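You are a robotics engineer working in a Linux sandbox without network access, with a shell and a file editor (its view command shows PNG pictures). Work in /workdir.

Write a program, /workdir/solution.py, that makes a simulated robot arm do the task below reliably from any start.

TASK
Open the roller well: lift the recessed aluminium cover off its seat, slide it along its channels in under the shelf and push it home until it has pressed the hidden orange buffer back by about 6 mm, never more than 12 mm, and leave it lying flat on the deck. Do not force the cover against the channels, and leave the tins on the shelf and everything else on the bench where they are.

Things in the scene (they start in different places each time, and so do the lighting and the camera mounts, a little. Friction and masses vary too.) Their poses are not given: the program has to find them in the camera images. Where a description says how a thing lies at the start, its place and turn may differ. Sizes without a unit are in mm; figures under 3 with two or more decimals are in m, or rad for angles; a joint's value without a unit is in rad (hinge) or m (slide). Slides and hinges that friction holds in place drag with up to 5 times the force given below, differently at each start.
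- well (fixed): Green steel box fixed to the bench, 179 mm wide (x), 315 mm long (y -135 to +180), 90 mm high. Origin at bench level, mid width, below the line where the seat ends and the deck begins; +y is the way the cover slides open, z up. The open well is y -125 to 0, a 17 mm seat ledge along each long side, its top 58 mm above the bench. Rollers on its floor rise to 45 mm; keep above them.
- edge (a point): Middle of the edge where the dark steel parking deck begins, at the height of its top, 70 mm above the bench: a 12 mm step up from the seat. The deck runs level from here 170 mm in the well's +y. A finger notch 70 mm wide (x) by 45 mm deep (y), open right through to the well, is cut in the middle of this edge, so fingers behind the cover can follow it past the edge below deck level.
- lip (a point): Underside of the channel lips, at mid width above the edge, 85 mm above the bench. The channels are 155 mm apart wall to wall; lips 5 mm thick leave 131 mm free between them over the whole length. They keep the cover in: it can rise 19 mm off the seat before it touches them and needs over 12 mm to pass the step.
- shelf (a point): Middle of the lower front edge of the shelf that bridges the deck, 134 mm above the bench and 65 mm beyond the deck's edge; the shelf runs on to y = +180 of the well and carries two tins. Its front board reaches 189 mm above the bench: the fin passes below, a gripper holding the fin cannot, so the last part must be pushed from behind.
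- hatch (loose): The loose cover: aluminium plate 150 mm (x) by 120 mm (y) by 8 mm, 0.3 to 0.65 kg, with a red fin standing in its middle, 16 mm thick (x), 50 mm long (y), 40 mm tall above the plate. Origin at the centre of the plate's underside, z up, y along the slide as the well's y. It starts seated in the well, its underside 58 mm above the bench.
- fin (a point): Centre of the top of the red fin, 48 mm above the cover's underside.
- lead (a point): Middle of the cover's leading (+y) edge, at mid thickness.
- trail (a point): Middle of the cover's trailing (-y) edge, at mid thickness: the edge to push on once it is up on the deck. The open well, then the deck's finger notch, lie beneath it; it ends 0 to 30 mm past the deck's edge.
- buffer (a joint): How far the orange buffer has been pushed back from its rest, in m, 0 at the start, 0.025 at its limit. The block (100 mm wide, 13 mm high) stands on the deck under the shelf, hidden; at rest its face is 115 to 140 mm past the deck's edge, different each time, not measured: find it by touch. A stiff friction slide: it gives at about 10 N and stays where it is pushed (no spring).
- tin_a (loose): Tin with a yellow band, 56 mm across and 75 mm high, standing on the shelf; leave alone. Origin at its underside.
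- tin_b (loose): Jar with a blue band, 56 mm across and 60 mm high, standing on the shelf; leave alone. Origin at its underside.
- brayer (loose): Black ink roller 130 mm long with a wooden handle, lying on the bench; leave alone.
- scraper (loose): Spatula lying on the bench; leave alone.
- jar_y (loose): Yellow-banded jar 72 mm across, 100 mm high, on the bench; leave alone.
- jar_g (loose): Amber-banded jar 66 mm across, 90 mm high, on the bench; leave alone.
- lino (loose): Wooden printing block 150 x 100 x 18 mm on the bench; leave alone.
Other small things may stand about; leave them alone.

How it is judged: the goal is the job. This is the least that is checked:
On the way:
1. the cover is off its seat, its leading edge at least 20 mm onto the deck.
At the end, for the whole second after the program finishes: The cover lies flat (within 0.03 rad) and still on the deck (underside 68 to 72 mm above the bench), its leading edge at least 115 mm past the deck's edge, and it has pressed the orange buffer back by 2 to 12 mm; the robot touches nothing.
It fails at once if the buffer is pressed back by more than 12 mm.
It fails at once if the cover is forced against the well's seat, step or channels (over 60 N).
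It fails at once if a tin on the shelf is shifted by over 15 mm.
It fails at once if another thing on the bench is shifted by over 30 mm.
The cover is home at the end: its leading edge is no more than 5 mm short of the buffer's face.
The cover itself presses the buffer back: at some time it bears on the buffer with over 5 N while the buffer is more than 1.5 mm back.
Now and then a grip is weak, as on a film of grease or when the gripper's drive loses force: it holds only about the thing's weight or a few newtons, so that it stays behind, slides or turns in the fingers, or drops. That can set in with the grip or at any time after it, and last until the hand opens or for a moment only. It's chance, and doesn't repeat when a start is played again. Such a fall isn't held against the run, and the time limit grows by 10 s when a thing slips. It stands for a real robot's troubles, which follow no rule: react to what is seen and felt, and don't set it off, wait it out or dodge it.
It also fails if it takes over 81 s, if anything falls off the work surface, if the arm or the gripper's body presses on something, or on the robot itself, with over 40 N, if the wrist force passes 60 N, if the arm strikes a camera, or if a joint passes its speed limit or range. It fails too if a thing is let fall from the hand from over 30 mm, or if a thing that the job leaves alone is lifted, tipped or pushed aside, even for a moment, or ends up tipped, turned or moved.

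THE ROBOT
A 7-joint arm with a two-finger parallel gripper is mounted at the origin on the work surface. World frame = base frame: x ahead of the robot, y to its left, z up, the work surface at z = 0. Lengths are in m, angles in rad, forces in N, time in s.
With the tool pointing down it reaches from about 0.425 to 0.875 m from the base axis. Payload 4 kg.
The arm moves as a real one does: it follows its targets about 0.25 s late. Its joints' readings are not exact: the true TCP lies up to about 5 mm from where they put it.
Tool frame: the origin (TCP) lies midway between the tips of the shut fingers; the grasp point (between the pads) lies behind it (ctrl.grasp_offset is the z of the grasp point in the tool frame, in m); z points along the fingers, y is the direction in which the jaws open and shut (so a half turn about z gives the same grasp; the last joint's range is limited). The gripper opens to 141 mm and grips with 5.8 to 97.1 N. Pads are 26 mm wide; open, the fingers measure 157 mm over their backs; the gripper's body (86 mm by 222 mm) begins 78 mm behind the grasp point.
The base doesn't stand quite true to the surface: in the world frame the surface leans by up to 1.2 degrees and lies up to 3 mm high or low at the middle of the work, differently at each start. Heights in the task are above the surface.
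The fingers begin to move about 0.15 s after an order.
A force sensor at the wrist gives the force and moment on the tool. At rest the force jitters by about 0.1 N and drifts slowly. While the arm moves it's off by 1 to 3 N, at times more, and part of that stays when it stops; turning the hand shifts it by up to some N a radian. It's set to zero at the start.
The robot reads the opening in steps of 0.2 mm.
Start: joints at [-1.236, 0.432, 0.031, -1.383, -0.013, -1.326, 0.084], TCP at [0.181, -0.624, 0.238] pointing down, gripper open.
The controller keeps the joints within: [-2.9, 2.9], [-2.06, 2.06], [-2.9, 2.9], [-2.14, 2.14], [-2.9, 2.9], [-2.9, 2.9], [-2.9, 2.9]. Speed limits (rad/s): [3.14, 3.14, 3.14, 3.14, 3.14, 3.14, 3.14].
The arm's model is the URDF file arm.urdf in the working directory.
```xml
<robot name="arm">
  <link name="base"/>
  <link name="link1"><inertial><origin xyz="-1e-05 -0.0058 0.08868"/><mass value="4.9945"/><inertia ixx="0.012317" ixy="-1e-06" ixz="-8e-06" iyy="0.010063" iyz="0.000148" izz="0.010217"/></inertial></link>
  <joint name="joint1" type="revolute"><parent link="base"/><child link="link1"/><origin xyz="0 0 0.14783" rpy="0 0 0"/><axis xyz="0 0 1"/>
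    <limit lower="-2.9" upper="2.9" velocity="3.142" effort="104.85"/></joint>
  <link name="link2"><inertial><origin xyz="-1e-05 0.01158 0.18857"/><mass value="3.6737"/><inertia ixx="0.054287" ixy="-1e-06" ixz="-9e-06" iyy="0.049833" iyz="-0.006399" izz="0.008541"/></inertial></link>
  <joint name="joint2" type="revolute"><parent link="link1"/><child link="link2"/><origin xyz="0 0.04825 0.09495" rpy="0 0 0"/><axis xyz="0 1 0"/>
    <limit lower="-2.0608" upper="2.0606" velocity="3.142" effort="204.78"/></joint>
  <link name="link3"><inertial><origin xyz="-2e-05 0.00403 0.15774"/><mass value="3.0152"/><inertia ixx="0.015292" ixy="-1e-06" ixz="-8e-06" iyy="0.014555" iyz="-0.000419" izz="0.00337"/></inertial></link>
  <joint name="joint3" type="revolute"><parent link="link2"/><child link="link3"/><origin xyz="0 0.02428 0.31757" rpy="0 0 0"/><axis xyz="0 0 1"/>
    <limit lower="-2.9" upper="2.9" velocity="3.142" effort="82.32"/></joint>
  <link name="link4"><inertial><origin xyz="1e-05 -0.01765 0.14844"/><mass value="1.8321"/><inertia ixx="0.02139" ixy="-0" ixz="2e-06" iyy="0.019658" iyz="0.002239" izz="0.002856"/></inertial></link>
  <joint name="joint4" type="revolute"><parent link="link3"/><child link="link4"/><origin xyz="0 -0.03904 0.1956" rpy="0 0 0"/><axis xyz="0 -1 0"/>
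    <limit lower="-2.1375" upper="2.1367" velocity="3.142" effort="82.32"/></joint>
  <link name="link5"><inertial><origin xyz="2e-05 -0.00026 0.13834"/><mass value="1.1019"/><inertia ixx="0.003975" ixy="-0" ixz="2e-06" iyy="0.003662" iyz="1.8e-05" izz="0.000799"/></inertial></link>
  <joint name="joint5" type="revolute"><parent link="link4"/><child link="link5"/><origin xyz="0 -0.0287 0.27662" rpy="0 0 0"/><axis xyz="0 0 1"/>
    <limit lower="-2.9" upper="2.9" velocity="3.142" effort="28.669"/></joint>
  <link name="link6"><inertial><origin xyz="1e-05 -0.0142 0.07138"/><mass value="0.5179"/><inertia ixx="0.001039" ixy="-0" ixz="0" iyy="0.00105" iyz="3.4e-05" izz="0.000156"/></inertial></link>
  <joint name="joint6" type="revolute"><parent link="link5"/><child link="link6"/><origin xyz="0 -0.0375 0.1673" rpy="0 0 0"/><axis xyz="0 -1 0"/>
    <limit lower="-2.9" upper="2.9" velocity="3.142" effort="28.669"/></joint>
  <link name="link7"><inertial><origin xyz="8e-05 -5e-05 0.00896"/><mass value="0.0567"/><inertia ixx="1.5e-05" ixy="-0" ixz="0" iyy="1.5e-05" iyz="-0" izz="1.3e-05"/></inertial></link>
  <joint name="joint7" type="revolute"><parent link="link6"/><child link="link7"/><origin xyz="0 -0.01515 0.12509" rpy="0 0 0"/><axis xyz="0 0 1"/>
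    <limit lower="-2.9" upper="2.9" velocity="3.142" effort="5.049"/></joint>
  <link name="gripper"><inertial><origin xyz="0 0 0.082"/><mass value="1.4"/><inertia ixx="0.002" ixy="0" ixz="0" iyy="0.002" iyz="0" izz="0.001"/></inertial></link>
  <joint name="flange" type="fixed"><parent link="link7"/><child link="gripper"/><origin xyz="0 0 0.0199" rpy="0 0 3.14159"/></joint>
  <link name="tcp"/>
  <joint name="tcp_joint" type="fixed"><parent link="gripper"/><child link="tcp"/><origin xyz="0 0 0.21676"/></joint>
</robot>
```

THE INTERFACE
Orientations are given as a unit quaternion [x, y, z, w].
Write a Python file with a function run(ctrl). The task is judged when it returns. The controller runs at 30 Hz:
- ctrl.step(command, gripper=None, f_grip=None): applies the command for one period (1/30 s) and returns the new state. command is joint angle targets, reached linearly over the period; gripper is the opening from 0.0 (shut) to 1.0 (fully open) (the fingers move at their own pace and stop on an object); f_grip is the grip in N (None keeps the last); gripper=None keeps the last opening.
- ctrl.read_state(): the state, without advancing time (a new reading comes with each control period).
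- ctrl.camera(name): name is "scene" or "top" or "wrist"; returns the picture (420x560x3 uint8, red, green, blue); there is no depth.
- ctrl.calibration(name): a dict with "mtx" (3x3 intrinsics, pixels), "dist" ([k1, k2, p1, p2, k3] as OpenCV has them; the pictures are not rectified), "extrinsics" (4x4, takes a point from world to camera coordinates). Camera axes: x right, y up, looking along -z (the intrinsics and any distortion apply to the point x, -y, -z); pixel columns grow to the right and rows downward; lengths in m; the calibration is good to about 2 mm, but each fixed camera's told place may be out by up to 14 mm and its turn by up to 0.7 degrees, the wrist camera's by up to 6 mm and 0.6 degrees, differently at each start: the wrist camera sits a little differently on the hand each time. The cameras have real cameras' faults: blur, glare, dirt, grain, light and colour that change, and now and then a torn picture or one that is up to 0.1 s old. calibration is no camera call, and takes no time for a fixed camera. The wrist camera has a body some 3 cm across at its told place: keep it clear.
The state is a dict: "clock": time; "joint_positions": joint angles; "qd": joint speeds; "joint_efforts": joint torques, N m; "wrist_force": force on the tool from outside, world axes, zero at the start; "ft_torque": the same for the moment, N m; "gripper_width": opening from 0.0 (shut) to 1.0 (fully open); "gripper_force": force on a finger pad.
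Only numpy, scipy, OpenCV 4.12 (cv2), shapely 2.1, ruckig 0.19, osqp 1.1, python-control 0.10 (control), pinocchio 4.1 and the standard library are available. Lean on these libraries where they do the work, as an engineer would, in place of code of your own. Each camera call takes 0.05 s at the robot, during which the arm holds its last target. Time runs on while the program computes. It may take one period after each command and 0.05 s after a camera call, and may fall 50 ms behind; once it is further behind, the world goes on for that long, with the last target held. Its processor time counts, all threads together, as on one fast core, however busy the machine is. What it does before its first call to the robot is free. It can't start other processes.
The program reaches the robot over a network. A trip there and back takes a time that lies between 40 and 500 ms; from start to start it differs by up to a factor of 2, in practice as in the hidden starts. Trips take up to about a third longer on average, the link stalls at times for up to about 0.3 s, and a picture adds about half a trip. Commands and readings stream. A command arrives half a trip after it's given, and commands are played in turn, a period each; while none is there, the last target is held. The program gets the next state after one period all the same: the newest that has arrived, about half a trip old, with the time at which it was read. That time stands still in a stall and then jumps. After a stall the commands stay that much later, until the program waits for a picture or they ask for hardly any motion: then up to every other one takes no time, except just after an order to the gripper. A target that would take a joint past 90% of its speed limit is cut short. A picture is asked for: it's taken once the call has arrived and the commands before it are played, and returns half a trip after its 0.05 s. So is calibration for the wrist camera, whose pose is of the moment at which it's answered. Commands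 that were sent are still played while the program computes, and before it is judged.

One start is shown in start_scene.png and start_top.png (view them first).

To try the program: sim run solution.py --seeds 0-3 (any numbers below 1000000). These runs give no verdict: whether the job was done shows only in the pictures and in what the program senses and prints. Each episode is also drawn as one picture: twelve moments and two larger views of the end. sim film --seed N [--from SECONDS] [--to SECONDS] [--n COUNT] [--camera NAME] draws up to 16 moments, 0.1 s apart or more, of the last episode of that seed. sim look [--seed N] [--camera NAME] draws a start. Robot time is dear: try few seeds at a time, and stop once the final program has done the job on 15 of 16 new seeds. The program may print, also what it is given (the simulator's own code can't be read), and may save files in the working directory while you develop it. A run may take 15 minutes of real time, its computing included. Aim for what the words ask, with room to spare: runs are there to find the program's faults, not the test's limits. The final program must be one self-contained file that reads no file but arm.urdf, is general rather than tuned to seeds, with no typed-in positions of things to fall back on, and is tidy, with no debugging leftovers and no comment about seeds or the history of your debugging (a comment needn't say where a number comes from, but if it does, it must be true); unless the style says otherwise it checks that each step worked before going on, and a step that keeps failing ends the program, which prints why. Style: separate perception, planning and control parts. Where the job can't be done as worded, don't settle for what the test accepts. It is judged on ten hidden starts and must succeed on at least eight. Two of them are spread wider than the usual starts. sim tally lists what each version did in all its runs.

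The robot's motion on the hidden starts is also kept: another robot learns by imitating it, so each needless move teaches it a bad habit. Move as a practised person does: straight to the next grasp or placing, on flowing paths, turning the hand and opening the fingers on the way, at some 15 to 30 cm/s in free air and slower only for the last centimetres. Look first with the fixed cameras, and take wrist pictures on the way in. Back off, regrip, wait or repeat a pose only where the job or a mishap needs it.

View /workdir/start_scene.png

View /workdir/start_top.png

```bash
cd /workdir; ls -la; sim --help; sim run --help; sim look --help; sim film --help; nproc; cat arm.urdf | head -50
```

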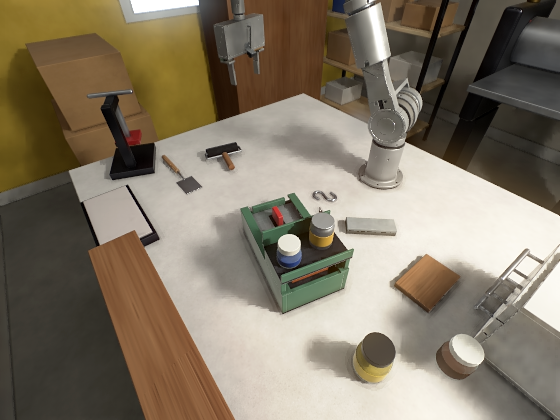

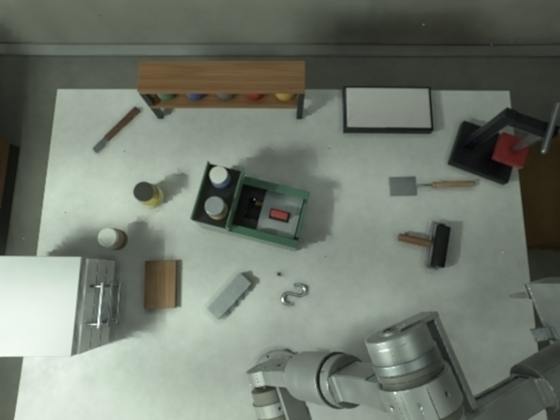

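```text
total 516
drwxr-xr-x  3 agent agent   4096 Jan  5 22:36 .
drwxr-xr-x 23 root  root    4096 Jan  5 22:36 ..
-rw-r--r--  1 agent agent   3473 Jan  1  1970 arm.urdf
drwxr-xr-x  2 agent agent   4096 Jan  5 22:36 pics
-rw-r--r--  1 agent agent 275102 Jan  1  1970 start_scene.png
-rw-r--r--  1 agent agent 229839 Jan  1  1970 start_top.png
usage: sim [-h] {run,look,film,tally} ...

positional arguments:
  {run,look,film,tally}

options:
  -h, --help            show this help message and exit
usage: sim run [-h] [--seeds SEEDS] [--film] program

positional arguments:
  program

options:
  -h, --help     show this help message and exit
  --seeds SEEDS
  --film
usage: sim look [-h] [--seed SEED] [--camera CAMERA]

options:
  -h, --help       show this help message and exit
  --seed SEED
  --camera CAMERA
usage: sim film [-h] [--seed SEED] [--from START] [--to STOP] [--n N]
                [--camera CAMERA]

options:
  -h, --help       show this help message and exit
  --seed SEED
  --from START
  --to STOP
  --n N
  --camera CAMERA
4
<robot name="arm">
  <link name="base"/>
  <link name="link1"><inertial><origin xyz="-1e-05 -0.0058 0.08868"/><mass value="4.9945"/><inertia ixx="0.012317" ixy="-1e-06" ixz="-8e-06" iyy="0.010063" iyz="0.000148" izz="0.010217"/></inertial></link>
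  <joint name="joint1" type="revolute"><parent link="base"/><child link="link1"/><origin xyz="0 0 0.14783" rpy="0 0 0"/><axis xyz="0 0 1"/>
    <limit lower="-2.9" upper="2.9" velocity="3.142" effort="104.85"/></joint>
  <link name="link2"><inertial><origin xyz="-1e-05 0.01158 0.18857"/><mass value="3.6737"/><inertia ixx="0.054287" ixy="-1e-06" ixz="-9e-06" iyy="0.049833" iyz="-0.006399" izz="0.008541"/></inertial></link>
  <joint name="joint2" type="revolute"><parent link="link1"/><child link="link2"/><origin xyz="0 0.04825 0.09495" rpy="0 0 0"/><axis xyz="0 1 0"/>
    <limit lower="-2.0608" upper="2.0606" velocity="3.142" effort="204.78"/></joint>
  <link name="link3"><inertial><origin xyz="-2e-05 0.00403 0.15774"/><mass value="3.0152"/><inertia ixx="0.015292" ixy="-1e-06" ixz="-8e-06" iyy="0.014555" iyz="-0.000419" izz="0.00337"/></inertial></link>
  <joint name="joint3" type="revolute"><parent link="link2"/><child link="link3"/><origin xyz="0 0.02428 0.31757" rpy="0 0 0"/><axis xyz="0 0 1"/>
    <limit lower="-2.9" upper="2.9" velocity="3.142" effort="82.32"/></joint>
  <link name="link4"><inertial><origin xyz="1e-05 -0.01765 0.14844"/><mass value="1.8321"/><inertia ixx="0.02139" ixy="-0" ixz="2e-06" iyy="0.019658" iyz="0.002239" izz="0.002856"/></inertial></link>
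  <joint name="joint4" type="revolute"><parent link="link3"/><child link="link4"/><origin xyz="0 -0.03904 0.1956" rpy="0 0 0"/><axis xyz="0 -1 0"/>
    <limit lower="-2.1375" upper="2.1367" velocity="3.142" effort="82.32"/></joint>
  <link name="link5"><inertial><origin xyz="2e-05 -0.00026 0.13834"/><mass value="1.1019"/><inertia ixx="0.003975" ixy="-0" ixz="2e-06" iyy="0.003662" iyz="1.8e-05" izz="0.000799"/></inertial></link>
  <joint name="joint5" type="revolute"><parent link="link4"/><child link="link5"/><origin xyz="0 -0.0287 0.27662" rpy="0 0 0"/><axis xyz="0 0 1"/>
    <limit lower="-2.9" upper="2.9" velocity="3.142" effort="28.669"/></joint>
  <link name="link6"><inertial><origin xyz="1e-05 -0.0142 0.07138"/><mass value="0.5179"/><inertia ixx="0.001039" ixy="-0" ixz="0" iyy="0.00105" iyz="3.4e-05" izz="0.000156"/></inertial></link>
  <joint name="joint6" type="revolute"><parent link="link5"/><child link="link6"/><origin xyz="0 -0.0375 0.1673" rpy="0 0 0"/><axis xyz="0 -1 0"/>
    <limit lower="-2.9" upper="2.9" velocity="3.142" effort="28.669"/></joint>
  <link name="link7"><inertial><origin xyz="8e-05 -5e-05 0.00896"/><mass value="0.0567"/><inertia ixx="1.5e-05" ixy="-0" ixz="0" iyy="1.5e-05" iyz="-0" izz="1.3e-05"/></inertial></link>
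  <joint name="joint7" type="revolute"><parent link="link6"/><child link="link7"/><origin xyz="0 -0.01515 0.12509" rpy="0 0 0"/><axis xyz="0 0 1"/>
    <limit lower="-2.9" upper="2.9" velocity="3.142" effort="5.049"/></joint>
  <link name="gripper"><inertial><origin xyz="0 0 0.082"/><mass value="1.4"/><inertia ixx="0.002" ixy="0" ixz="0" iyy="0.002" iyz="0" izz="0.001"/></inertial></link>
  <joint name="flange" type="fixed"><parent link="link7"/><child link="gripper"/><origin xyz="0 0 0.0199" rpy="0 0 3.14159"/></joint>
  <link name="tcp"/>
  <joint name="tcp_joint" type="fixed"><parent link="gripper"/><child link="tcp"/><origin xyz="0 0 0.21676"/></joint>
</robot>
```

```bash
cd /workdir; mkdir -p data dev; cat > dev/probe.py <<'E'
import numpy as np, pickle, time, os
def run(ctrl):
    d={}
    s=ctrl.read_state(); print(s); print(ctrl.grasp_offset, [a for a in dir(ctrl) if a[0]!='_'])
    for n in ("top","scene","wrist"):
        t0=ctrl.read_state()['clock']
        d[n]=(ctrl.camera(n),ctrl.calibration(n))
        print(n,ctrl.read_state()['clock']-t0)
    d['s']=s
    np.set_printoptions(precision=4,suppress=True)
    for n in ("top","scene","wrist"):
        c=d[n][1]; print(n,np.array(c['mtx']).ravel(),c['dist']); print(np.linalg.inv(c['extrinsics'])[:3])
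    k=len([f for f in os.listdir('/workdir/data') if f.startswith('p')])
    pickle.dump(d,open('/workdir/data/p%d.pkl'%time.time_ns(),'wb'))
E
time sim run dev/probe.py --seeds 0-7; ls data pics
```

```text
seed 0: ran (2.27 s)
  peaks (forces smoothed over 0.04 s; joint_speed as a share of its limit): {'wrist_N': 0.81, 'joint_speed': 0.0}
  printed:
    {'clock': 0.0, 'joint_positions': array([-1.23305511,  0.43725408,  0.03414951, -1.38811357, -0.0099861 ,
           -1.3271152 ,  0.08585925]), 'qd': array([-7.24184008e-05, -8.99626568e-03, -1.56149483e-03,  5.71884287e-03,
           -1.75661829e-03,  1.95112909e-03, -2.43687158e-04]), 'joint_efforts': array([-4.47313134e-01, -3.33558421e+01, -1.81158996e+00,  1.48037552e+01,
           -1.17117518e+00, -2.41355336e-02,  5.02006502e-02]), 'wrist_force': array([0., 0., 0.]), 'ft_torque': array([-0.00413416, -0.00267413, -0.00621843]), 'gripper_force': 0.0, 'gripper_width': 0.9995445488186734}
    -0.0115 ['MotionError', 'calibration', 'camera', 'grasp_offset', 'read_state', 'step']
    top 0.1917
    scene 0.2583
    wrist 0.43329999999999996
    top [384.8017   0.     279.5      0.     384.8017 209.5      0.       0.
       1.    ] [-0.05  0.06  0.    0.    0.  ]
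    [[-0.013   0.9841 -0.1773  0.2921]
     [-0.9999 -0.0145 -0.0075 -0.0284]
     [-0.01    0.1771  0.9841  1.2346]]
    scene [290.6167   0.     279.5      0.     290.6167 209.5      0.       0.
       1.    ] [0.0016 0.     0.     0.     0.    ]
    [[-0.8393 -0.3803  0.3886  0.8072]
     [ 0.5434 -0.6131  0.5734  0.4896]
     [ 0.0202  0.6924  0.7212  0.7245]]
    wrist [381.815    0.     282.7375   0.     381.29   211.2938   0.       0.
       1.    ] [-0.0551  0.0614 -0.0003  0.0012 -0.0211]
    [[-0.9594  0.2743  0.0653  0.1904]
     [-0.2819 -0.9293 -0.2387 -0.6989]
     [-0.0048 -0.2474  0.9689  0.4286]]
seed 1: ran (2.09 s)
  peaks (forces smoothed over 0.04 s; joint_speed as a share of its limit): {'wrist_N': 0.35, 'joint_speed': 0.0}
  printed:
    {'clock': 0.0, 'joint_positions': array([-1.23931936,  0.43251915,  0.03418999, -1.38341204, -0.00996375,
           -1.32797609,  0.0851191 ]), 'qd': array([-0.00546606, -0.00027785, -0.00254445,  0.0016909 , -0.00557697,
           -0.00010987, -0.00356885]), 'joint_efforts': array([ 3.15535246e-01, -4.38662716e+01, -1.59222827e+00,  1.89256511e+01,
           -1.08503081e+00, -5.25991917e-03,  5.17030113e-02]), 'wrist_force': array([0., 0., 0.]), 'ft_torque': array([ 0.00613641, -0.01403982,  0.00415382]), 'gripper_force': 0.0, 'gripper_width': 0.9995445488186734}
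    -0.0115 ['MotionError', 'calibration', 'camera', 'grasp_offset', 'read_state', 'step']
    top 0.1583
    scene 0.22499999999999998
    wrist 0.35
    top [384.8017   0.     279.5      0.     384.8017 209.5      0.       0.
       1.    ] [-0.05  0.06  0.    0.    0.  ]
    [[-0.0197  0.9852 -0.1703  0.285 ]
     [-0.9998 -0.0208 -0.0048  0.0003]
     [-0.0083  0.1701  0.9854  1.25  ]]
    scene [290.6167   0.     279.5      0.     290.6167 209.5      0.       0.
       1.    ] [0.0016 0.     0.     0.     0.    ]
    [[-0.823  -0.3884  0.4145  0.8242]
     [ 0.5677 -0.5875  0.5766  0.4793]
     [ 0.0196  0.7099  0.7041  0.6641]]
    wrist [381.815    0.     282.7375   0.     381.29   211.2938   0.       0.
       1.    ] [-0.0551  0.0614 -0.0003  0.0012 -0.0211]
    [[-0.961   0.2697  0.0609  0.1861]
     [-0.2765 -0.9329 -0.231  -0.7003]
     [-0.0055 -0.2388  0.9711  0.4345]]
seed 2: ran (2.22 s)
  peaks (forces smoothed over 0.04 s; joint_speed as a share of its limit): {'wrist_N': 0.43, 'joint_speed': 0.0}
  printed:
    {'clock': 0.0, 'joint_positions': array([-1.23270555,  0.4325131 ,  0.03419188, -1.38824374, -0.0131759 ,
           -1.3272842 ,  0.08586037]), 'qd': array([-0.00803298,  0.00014315, -0.00639904, -0.00161121, -0.00503581,
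           -0.00058129, -0.00085834]), 'joint_efforts': array([-6.73013922e-01, -4.35488705e+01, -1.89598141e+00,  1.48974774e+01,
           -1.63182916e+00,  2.24236794e-02, -7.38689900e-03]), 'wrist_force': array([0., 0., 0.]), 'ft_torque': array([ 0.00154543,  0.00806262, -0.00439121]), 'gripper_force': 0.0, 'gripper_width': 0.9995445488186734}
    -0.0115 ['MotionError', 'calibration', 'camera', 'grasp_offset', 'read_state', 'step']
    top 0.25
    scene 0.2333
    wrist 0.3584
    top [384.8017   0.     279.5      0.     384.8017 209.5      0.       0.
       1.    ] [-0.05  0.06  0.    0.    0.  ]
    [[ 0.013   0.9819 -0.1887  0.2783]
     [-0.9998  0.015   0.0092 -0.0055]
     [ 0.0119  0.1886  0.982   1.2598]]
    scene [290.6167   0.     279.5      0.     290.6167 209.5      0.       0.
       1.    ] [0.0016 0.     0.     0.     0.    ]
    [[-0.8332 -0.3991  0.3828  0.8212]
     [ 0.5529 -0.5884  0.59    0.5005]
     [-0.0102  0.7032  0.7109  0.7019]]
    wrist [381.815    0.     282.7375   0.     381.29   211.2938   0.       0.
       1.    ] [-0.0551  0.0614 -0.0003  0.0012 -0.0211]
    [[-0.9592  0.2747  0.067   0.1897]
     [-0.2828 -0.9303 -0.2335 -0.6981]
     [-0.0018 -0.2429  0.97    0.4323]]
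seed 3: ran (2.32 s)
  peaks (forces smoothed over 0.04 s; joint_speed as a share of its limit): {'wrist_N': 0.96, 'joint_speed': 0.0}
  printed:
    {'clock': 0.0, 'joint_positions': array([-1.23282219,  0.43740593,  0.03405895, -1.38344403, -0.01335309,
           -1.32343527,  0.0863908 ]), 'qd': array([ 0.0017598 ,  0.00118519,  0.00022978, -0.00122006,  0.00035381,
            0.0009729 ,  0.00329967]), 'joint_efforts': array([ -1.20859893, -33.83776713,  -2.05792579,  18.86887611,
            -1.59260308,  -0.08727377,   0.0502791 ]), 'wrist_force': array([0., 0., 0.]), 'ft_torque': array([-0.00408405, -0.00567756, -0.00868198]), 'gripper_force': 0.0, 'gripper_width': 0.9995445488186734}
    -0.0115 ['MotionError', 'calibration', 'camera', 'grasp_offset', 'read_state', 'step']
    top 0.2083
    scene 0.26669999999999994
    wrist 0.4667
    top [384.8017   0.     279.5      0.     384.8017 209.5      0.       0.
       1.    ] [-0.05  0.06  0.    0.    0.  ]
    [[ 0.0236  0.9849 -0.1715  0.2699]
     [-0.9997  0.0219 -0.0114 -0.0115]
     [-0.0075  0.1717  0.9851  1.2538]]
    scene [290.6167   0.     279.5      0.     290.6167 209.5      0.       0.
       1.    ] [0.0016 0.     0.     0.     0.    ]
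    [[-0.8326 -0.4095  0.373   0.8116]
     [ 0.5535 -0.5885  0.5894  0.4926]
     [-0.0218  0.6971  0.7166  0.7033]]
    wrist [381.815    0.     282.7375   0.     381.29   211.2938   0.       0.
       1.    ] [-0.0551  0.0614 -0.0003  0.0012 -0.0211]
    [[-0.9593  0.2749  0.0653  0.1909]
     [-0.2825 -0.9314 -0.2297 -0.7009]
     [-0.0023 -0.2388  0.9711  0.4316]]
seed 4: ran (2.14 s)
  peaks (forces smoothed over 0.04 s; joint_speed as a share of its limit): {'wrist_N': 0.18, 'joint_speed': 0.0}
  printed:
    {'clock': 0.0, 'joint_positions': array([-1.23922833,  0.43251975,  0.03427869, -1.38340849, -0.01318354,
           -1.32740518,  0.08520628]), 'qd': array([ 7.85647399e-04, -9.04426429e-04,  2.40409629e-04,  7.08935919e-04,
            9.32894454e-04, -4.09871197e-05,  2.40671588e-04]), 'joint_efforts': array([ 1.89580101e-01, -4.40958471e+01, -1.76418353e+00,  1.88646896e+01,
           -1.59959560e+00, -5.52375230e-02, -1.81134659e-02]), 'wrist_force': array([0., 0., 0.]), 'ft_torque': array([ 0.01612606, -0.01158241,  0.01731754]), 'gripper_force': 0.0, 'gripper_width': 0.9995445488186734}
    -0.0115 ['MotionError', 'calibration', 'camera', 'grasp_offset', 'read_state', 'step']
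    top 0.1833
    scene 0.23340000000000002
    wrist 0.3666
    top [384.8017   0.     279.5      0.     384.8017 209.5      0.       0.
       1.    ] [-0.05  0.06  0.    0.    0.  ]
    [[ 0.0063  0.9844 -0.1759  0.2817]
     [-0.9999  0.0043 -0.0121 -0.011 ]
     [-0.0112  0.1759  0.9843  1.2521]]
    scene [290.6167   0.     279.5      0.     290.6167 209.5      0.       0.
       1.    ] [0.0016 0.     0.     0.     0.    ]
    [[-0.8161 -0.3919  0.4247  0.8305]
     [ 0.5779 -0.5603  0.5934  0.5217]
     [ 0.0053  0.7297  0.6837  0.6996]]
    wrist [381.815    0.     282.7375   0.     381.29   211.2938   0.       0.
       1.    ] [-0.0551  0.0614 -0.0003  0.0012 -0.0211]
    [[-0.9608  0.2697  0.0637  0.1857]
     [-0.2772 -0.9331 -0.2293 -0.7006]
     [-0.0024 -0.238   0.9713  0.4348]]
seed 5: ran (2.2 s)
  peaks (forces smoothed over 0.04 s; joint_speed as a share of its limit): {'wrist_N': 0.37, 'joint_speed': 0.0}
  printed:
    {'clock': 0.0, 'joint_positions': array([-1.23285299,  0.43733026,  0.03406067, -1.3834463 , -0.01327328,
           -1.32832012,  0.0856645 ]), 'qd': array([ 0.0105728 , -0.00104027,  0.00040151,  0.00112218,  0.0006749 ,
           -0.0016791 , -0.00081125]), 'joint_efforts': array([-5.13512647e-01, -3.32169189e+01, -2.00993353e+00,  1.88836864e+01,
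           -1.63436109e+00,  2.94124819e-02,  6.02388805e-02]), 'wrist_force': array([0., 0., 0.]), 'ft_torque': array([-0.00136284,  0.00364788,  0.0058476 ]), 'gripper_force': 0.0, 'gripper_width': 0.9995445488186734}
    -0.0115 ['MotionError', 'calibration', 'camera', 'grasp_offset', 'read_state', 'step']
    top 0.1167
    scene 0.4
    wrist 0.33329999999999993
    top [384.8017   0.     279.5      0.     384.8017 209.5      0.       0.
       1.    ] [-0.05  0.06  0.    0.    0.  ]
    [[-0.0214  0.9844 -0.1749  0.2788]
     [-0.9998 -0.0212  0.0032 -0.0131]
     [-0.0006  0.1749  0.9846  1.2359]]
    scene [290.6167   0.     279.5      0.     290.6167 209.5      0.       0.
       1.    ] [0.0016 0.     0.     0.     0.    ]
    [[-0.8591 -0.3472  0.3762  0.8173]
     [ 0.5111 -0.6217  0.5935  0.4784]
     [ 0.0278  0.7021  0.7116  0.7064]]
    wrist [381.815    0.     282.7375   0.     381.29   211.2938   0.       0.
       1.    ] [-0.0551  0.0614 -0.0003  0.0012 -0.0211]
    [[-0.9592  0.2747  0.0671  0.1903]
     [-0.2827 -0.9302 -0.2342 -0.7002]
     [-0.0019 -0.2436  0.9699  0.4312]]
seed 6: ran (2.08 s)
  peaks (forces smoothed over 0.04 s; joint_speed as a share of its limit): {'wrist_N': 0.16, 'joint_speed': 0.0}
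  printed:
    {'clock': 0.0, 'joint_positions': array([-1.23926988,  0.43738429,  0.03417778, -1.38343404, -0.01320935,
           -1.32595234,  0.08515315]), 'qd': array([-2.52387273e-03, -5.31062121e-04, -2.43807875e-03,  1.37981876e-03,
           -1.31383264e-03, -4.86103271e-04, -5.89720369e-05]), 'joint_efforts': array([ 2.29096263e-01, -3.35181676e+01, -1.90107141e+00,  1.88898350e+01,
           -1.60343480e+00, -4.07795861e-04,  9.56065644e-03]), 'wrist_force': array([0., 0., 0.]), 'ft_torque': array([0.00709456, 0.00258179, 0.0032905 ]), 'gripper_force': 0.0, 'gripper_width': 0.9995445488186734}
    -0.0115 ['MotionError', 'calibration', 'camera', 'grasp_offset', 'read_state', 'step']
    top 0.1667
    scene 0.225
    wrist 0.3333
    top [384.8017   0.     279.5      0.     384.8017 209.5      0.       0.
       1.    ] [-0.05  0.06  0.    0.    0.  ]
    [[ 0.0158  0.9884 -0.151   0.3198]
     [-0.9999  0.0162  0.0015 -0.0202]
     [ 0.004   0.151   0.9885  1.2496]]
    scene [290.6167   0.     279.5      0.     290.6167 209.5      0.       0.
       1.    ] [0.0016 0.     0.     0.     0.    ]
    [[-0.8349 -0.3856  0.3927  0.8206]
     [ 0.5502 -0.6012  0.5795  0.4961]
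     [ 0.0127  0.6999  0.7141  0.7072]]
    wrist [381.815    0.     282.7375   0.     381.29   211.2938   0.       0.
       1.    ] [-0.0551  0.0614 -0.0003  0.0012 -0.0211]
    [[-0.9608  0.2694  0.0648  0.186 ]
     [-0.2771 -0.9323 -0.2325 -0.7018]
     [-0.0022 -0.2413  0.9704  0.4313]]
seed 7: ran (2.1 s)
  peaks (forces smoothed over 0.04 s; joint_speed as a share of its limit): {'wrist_N': 1.45, 'joint_speed': 0.0}
  printed:
    {'clock': 0.0, 'joint_positions': array([-1.23226291,  0.43724937,  0.03430874, -1.38813286, -0.01299968,
           -1.32752722,  0.08606454]), 'qd': array([ 0.00260121, -0.00626048, -0.00114589,  0.00510315, -0.006987  ,
            0.00365315, -0.00213336]), 'joint_efforts': array([ -0.81111036, -33.31590147,  -1.96967706,  14.87443829,
            -1.59199127,  -0.06213991,   0.05251218]), 'wrist_force': array([0., 0., 0.]), 'ft_torque': array([-0.00866014,  0.00579957,  0.01571139]), 'gripper_force': 0.0, 'gripper_width': 0.9995445488186734}
    -0.0115 ['MotionError', 'calibration', 'camera', 'grasp_offset', 'read_state', 'step']
    top 0.1583
    scene 0.2334
    wrist 0.3583
    top [384.8017   0.     279.5      0.     384.8017 209.5      0.       0.
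       1.    ] [-0.05  0.06  0.    0.    0.  ]
    [[ 0.0333  0.9779 -0.2065  0.2475]
     [-0.9991  0.0269 -0.0334 -0.0348]
     [-0.0271  0.2074  0.9779  1.2318]]
    scene [290.6167   0.     279.5      0.     290.6167 209.5      0.       0.
       1.    ] [0.0016 0.     0.     0.     0.    ]
    [[-0.8361 -0.3961  0.3796  0.7927]
     [ 0.5485 -0.5893  0.5933  0.476 ]
     [-0.0113  0.7042  0.7099  0.6846]]
    wrist [381.815    0.     282.7375   0.     381.29   211.2938   0.       0.
       1.    ] [-0.0551  0.0614 -0.0003  0.0012 -0.0211]
    [[-0.9592  0.2744  0.0685  0.1902]
     [-0.2828 -0.9292 -0.2378 -0.699 ]
     [-0.0016 -0.2474  0.9689  0.4288]]
8 run
data:
p1799188640855901387.pkl
p1799188641059200724.pkl
p1799188641271029110.pkl
p1799188641410679681.pkl
p1799188650395245047.pkl
p1799188650700212817.pkl
p1799188650893139795.pkl
p1799188651062403945.pkl

pics:

real	0m20.234s
user	0m0.051s
sys	0m0.008s
```

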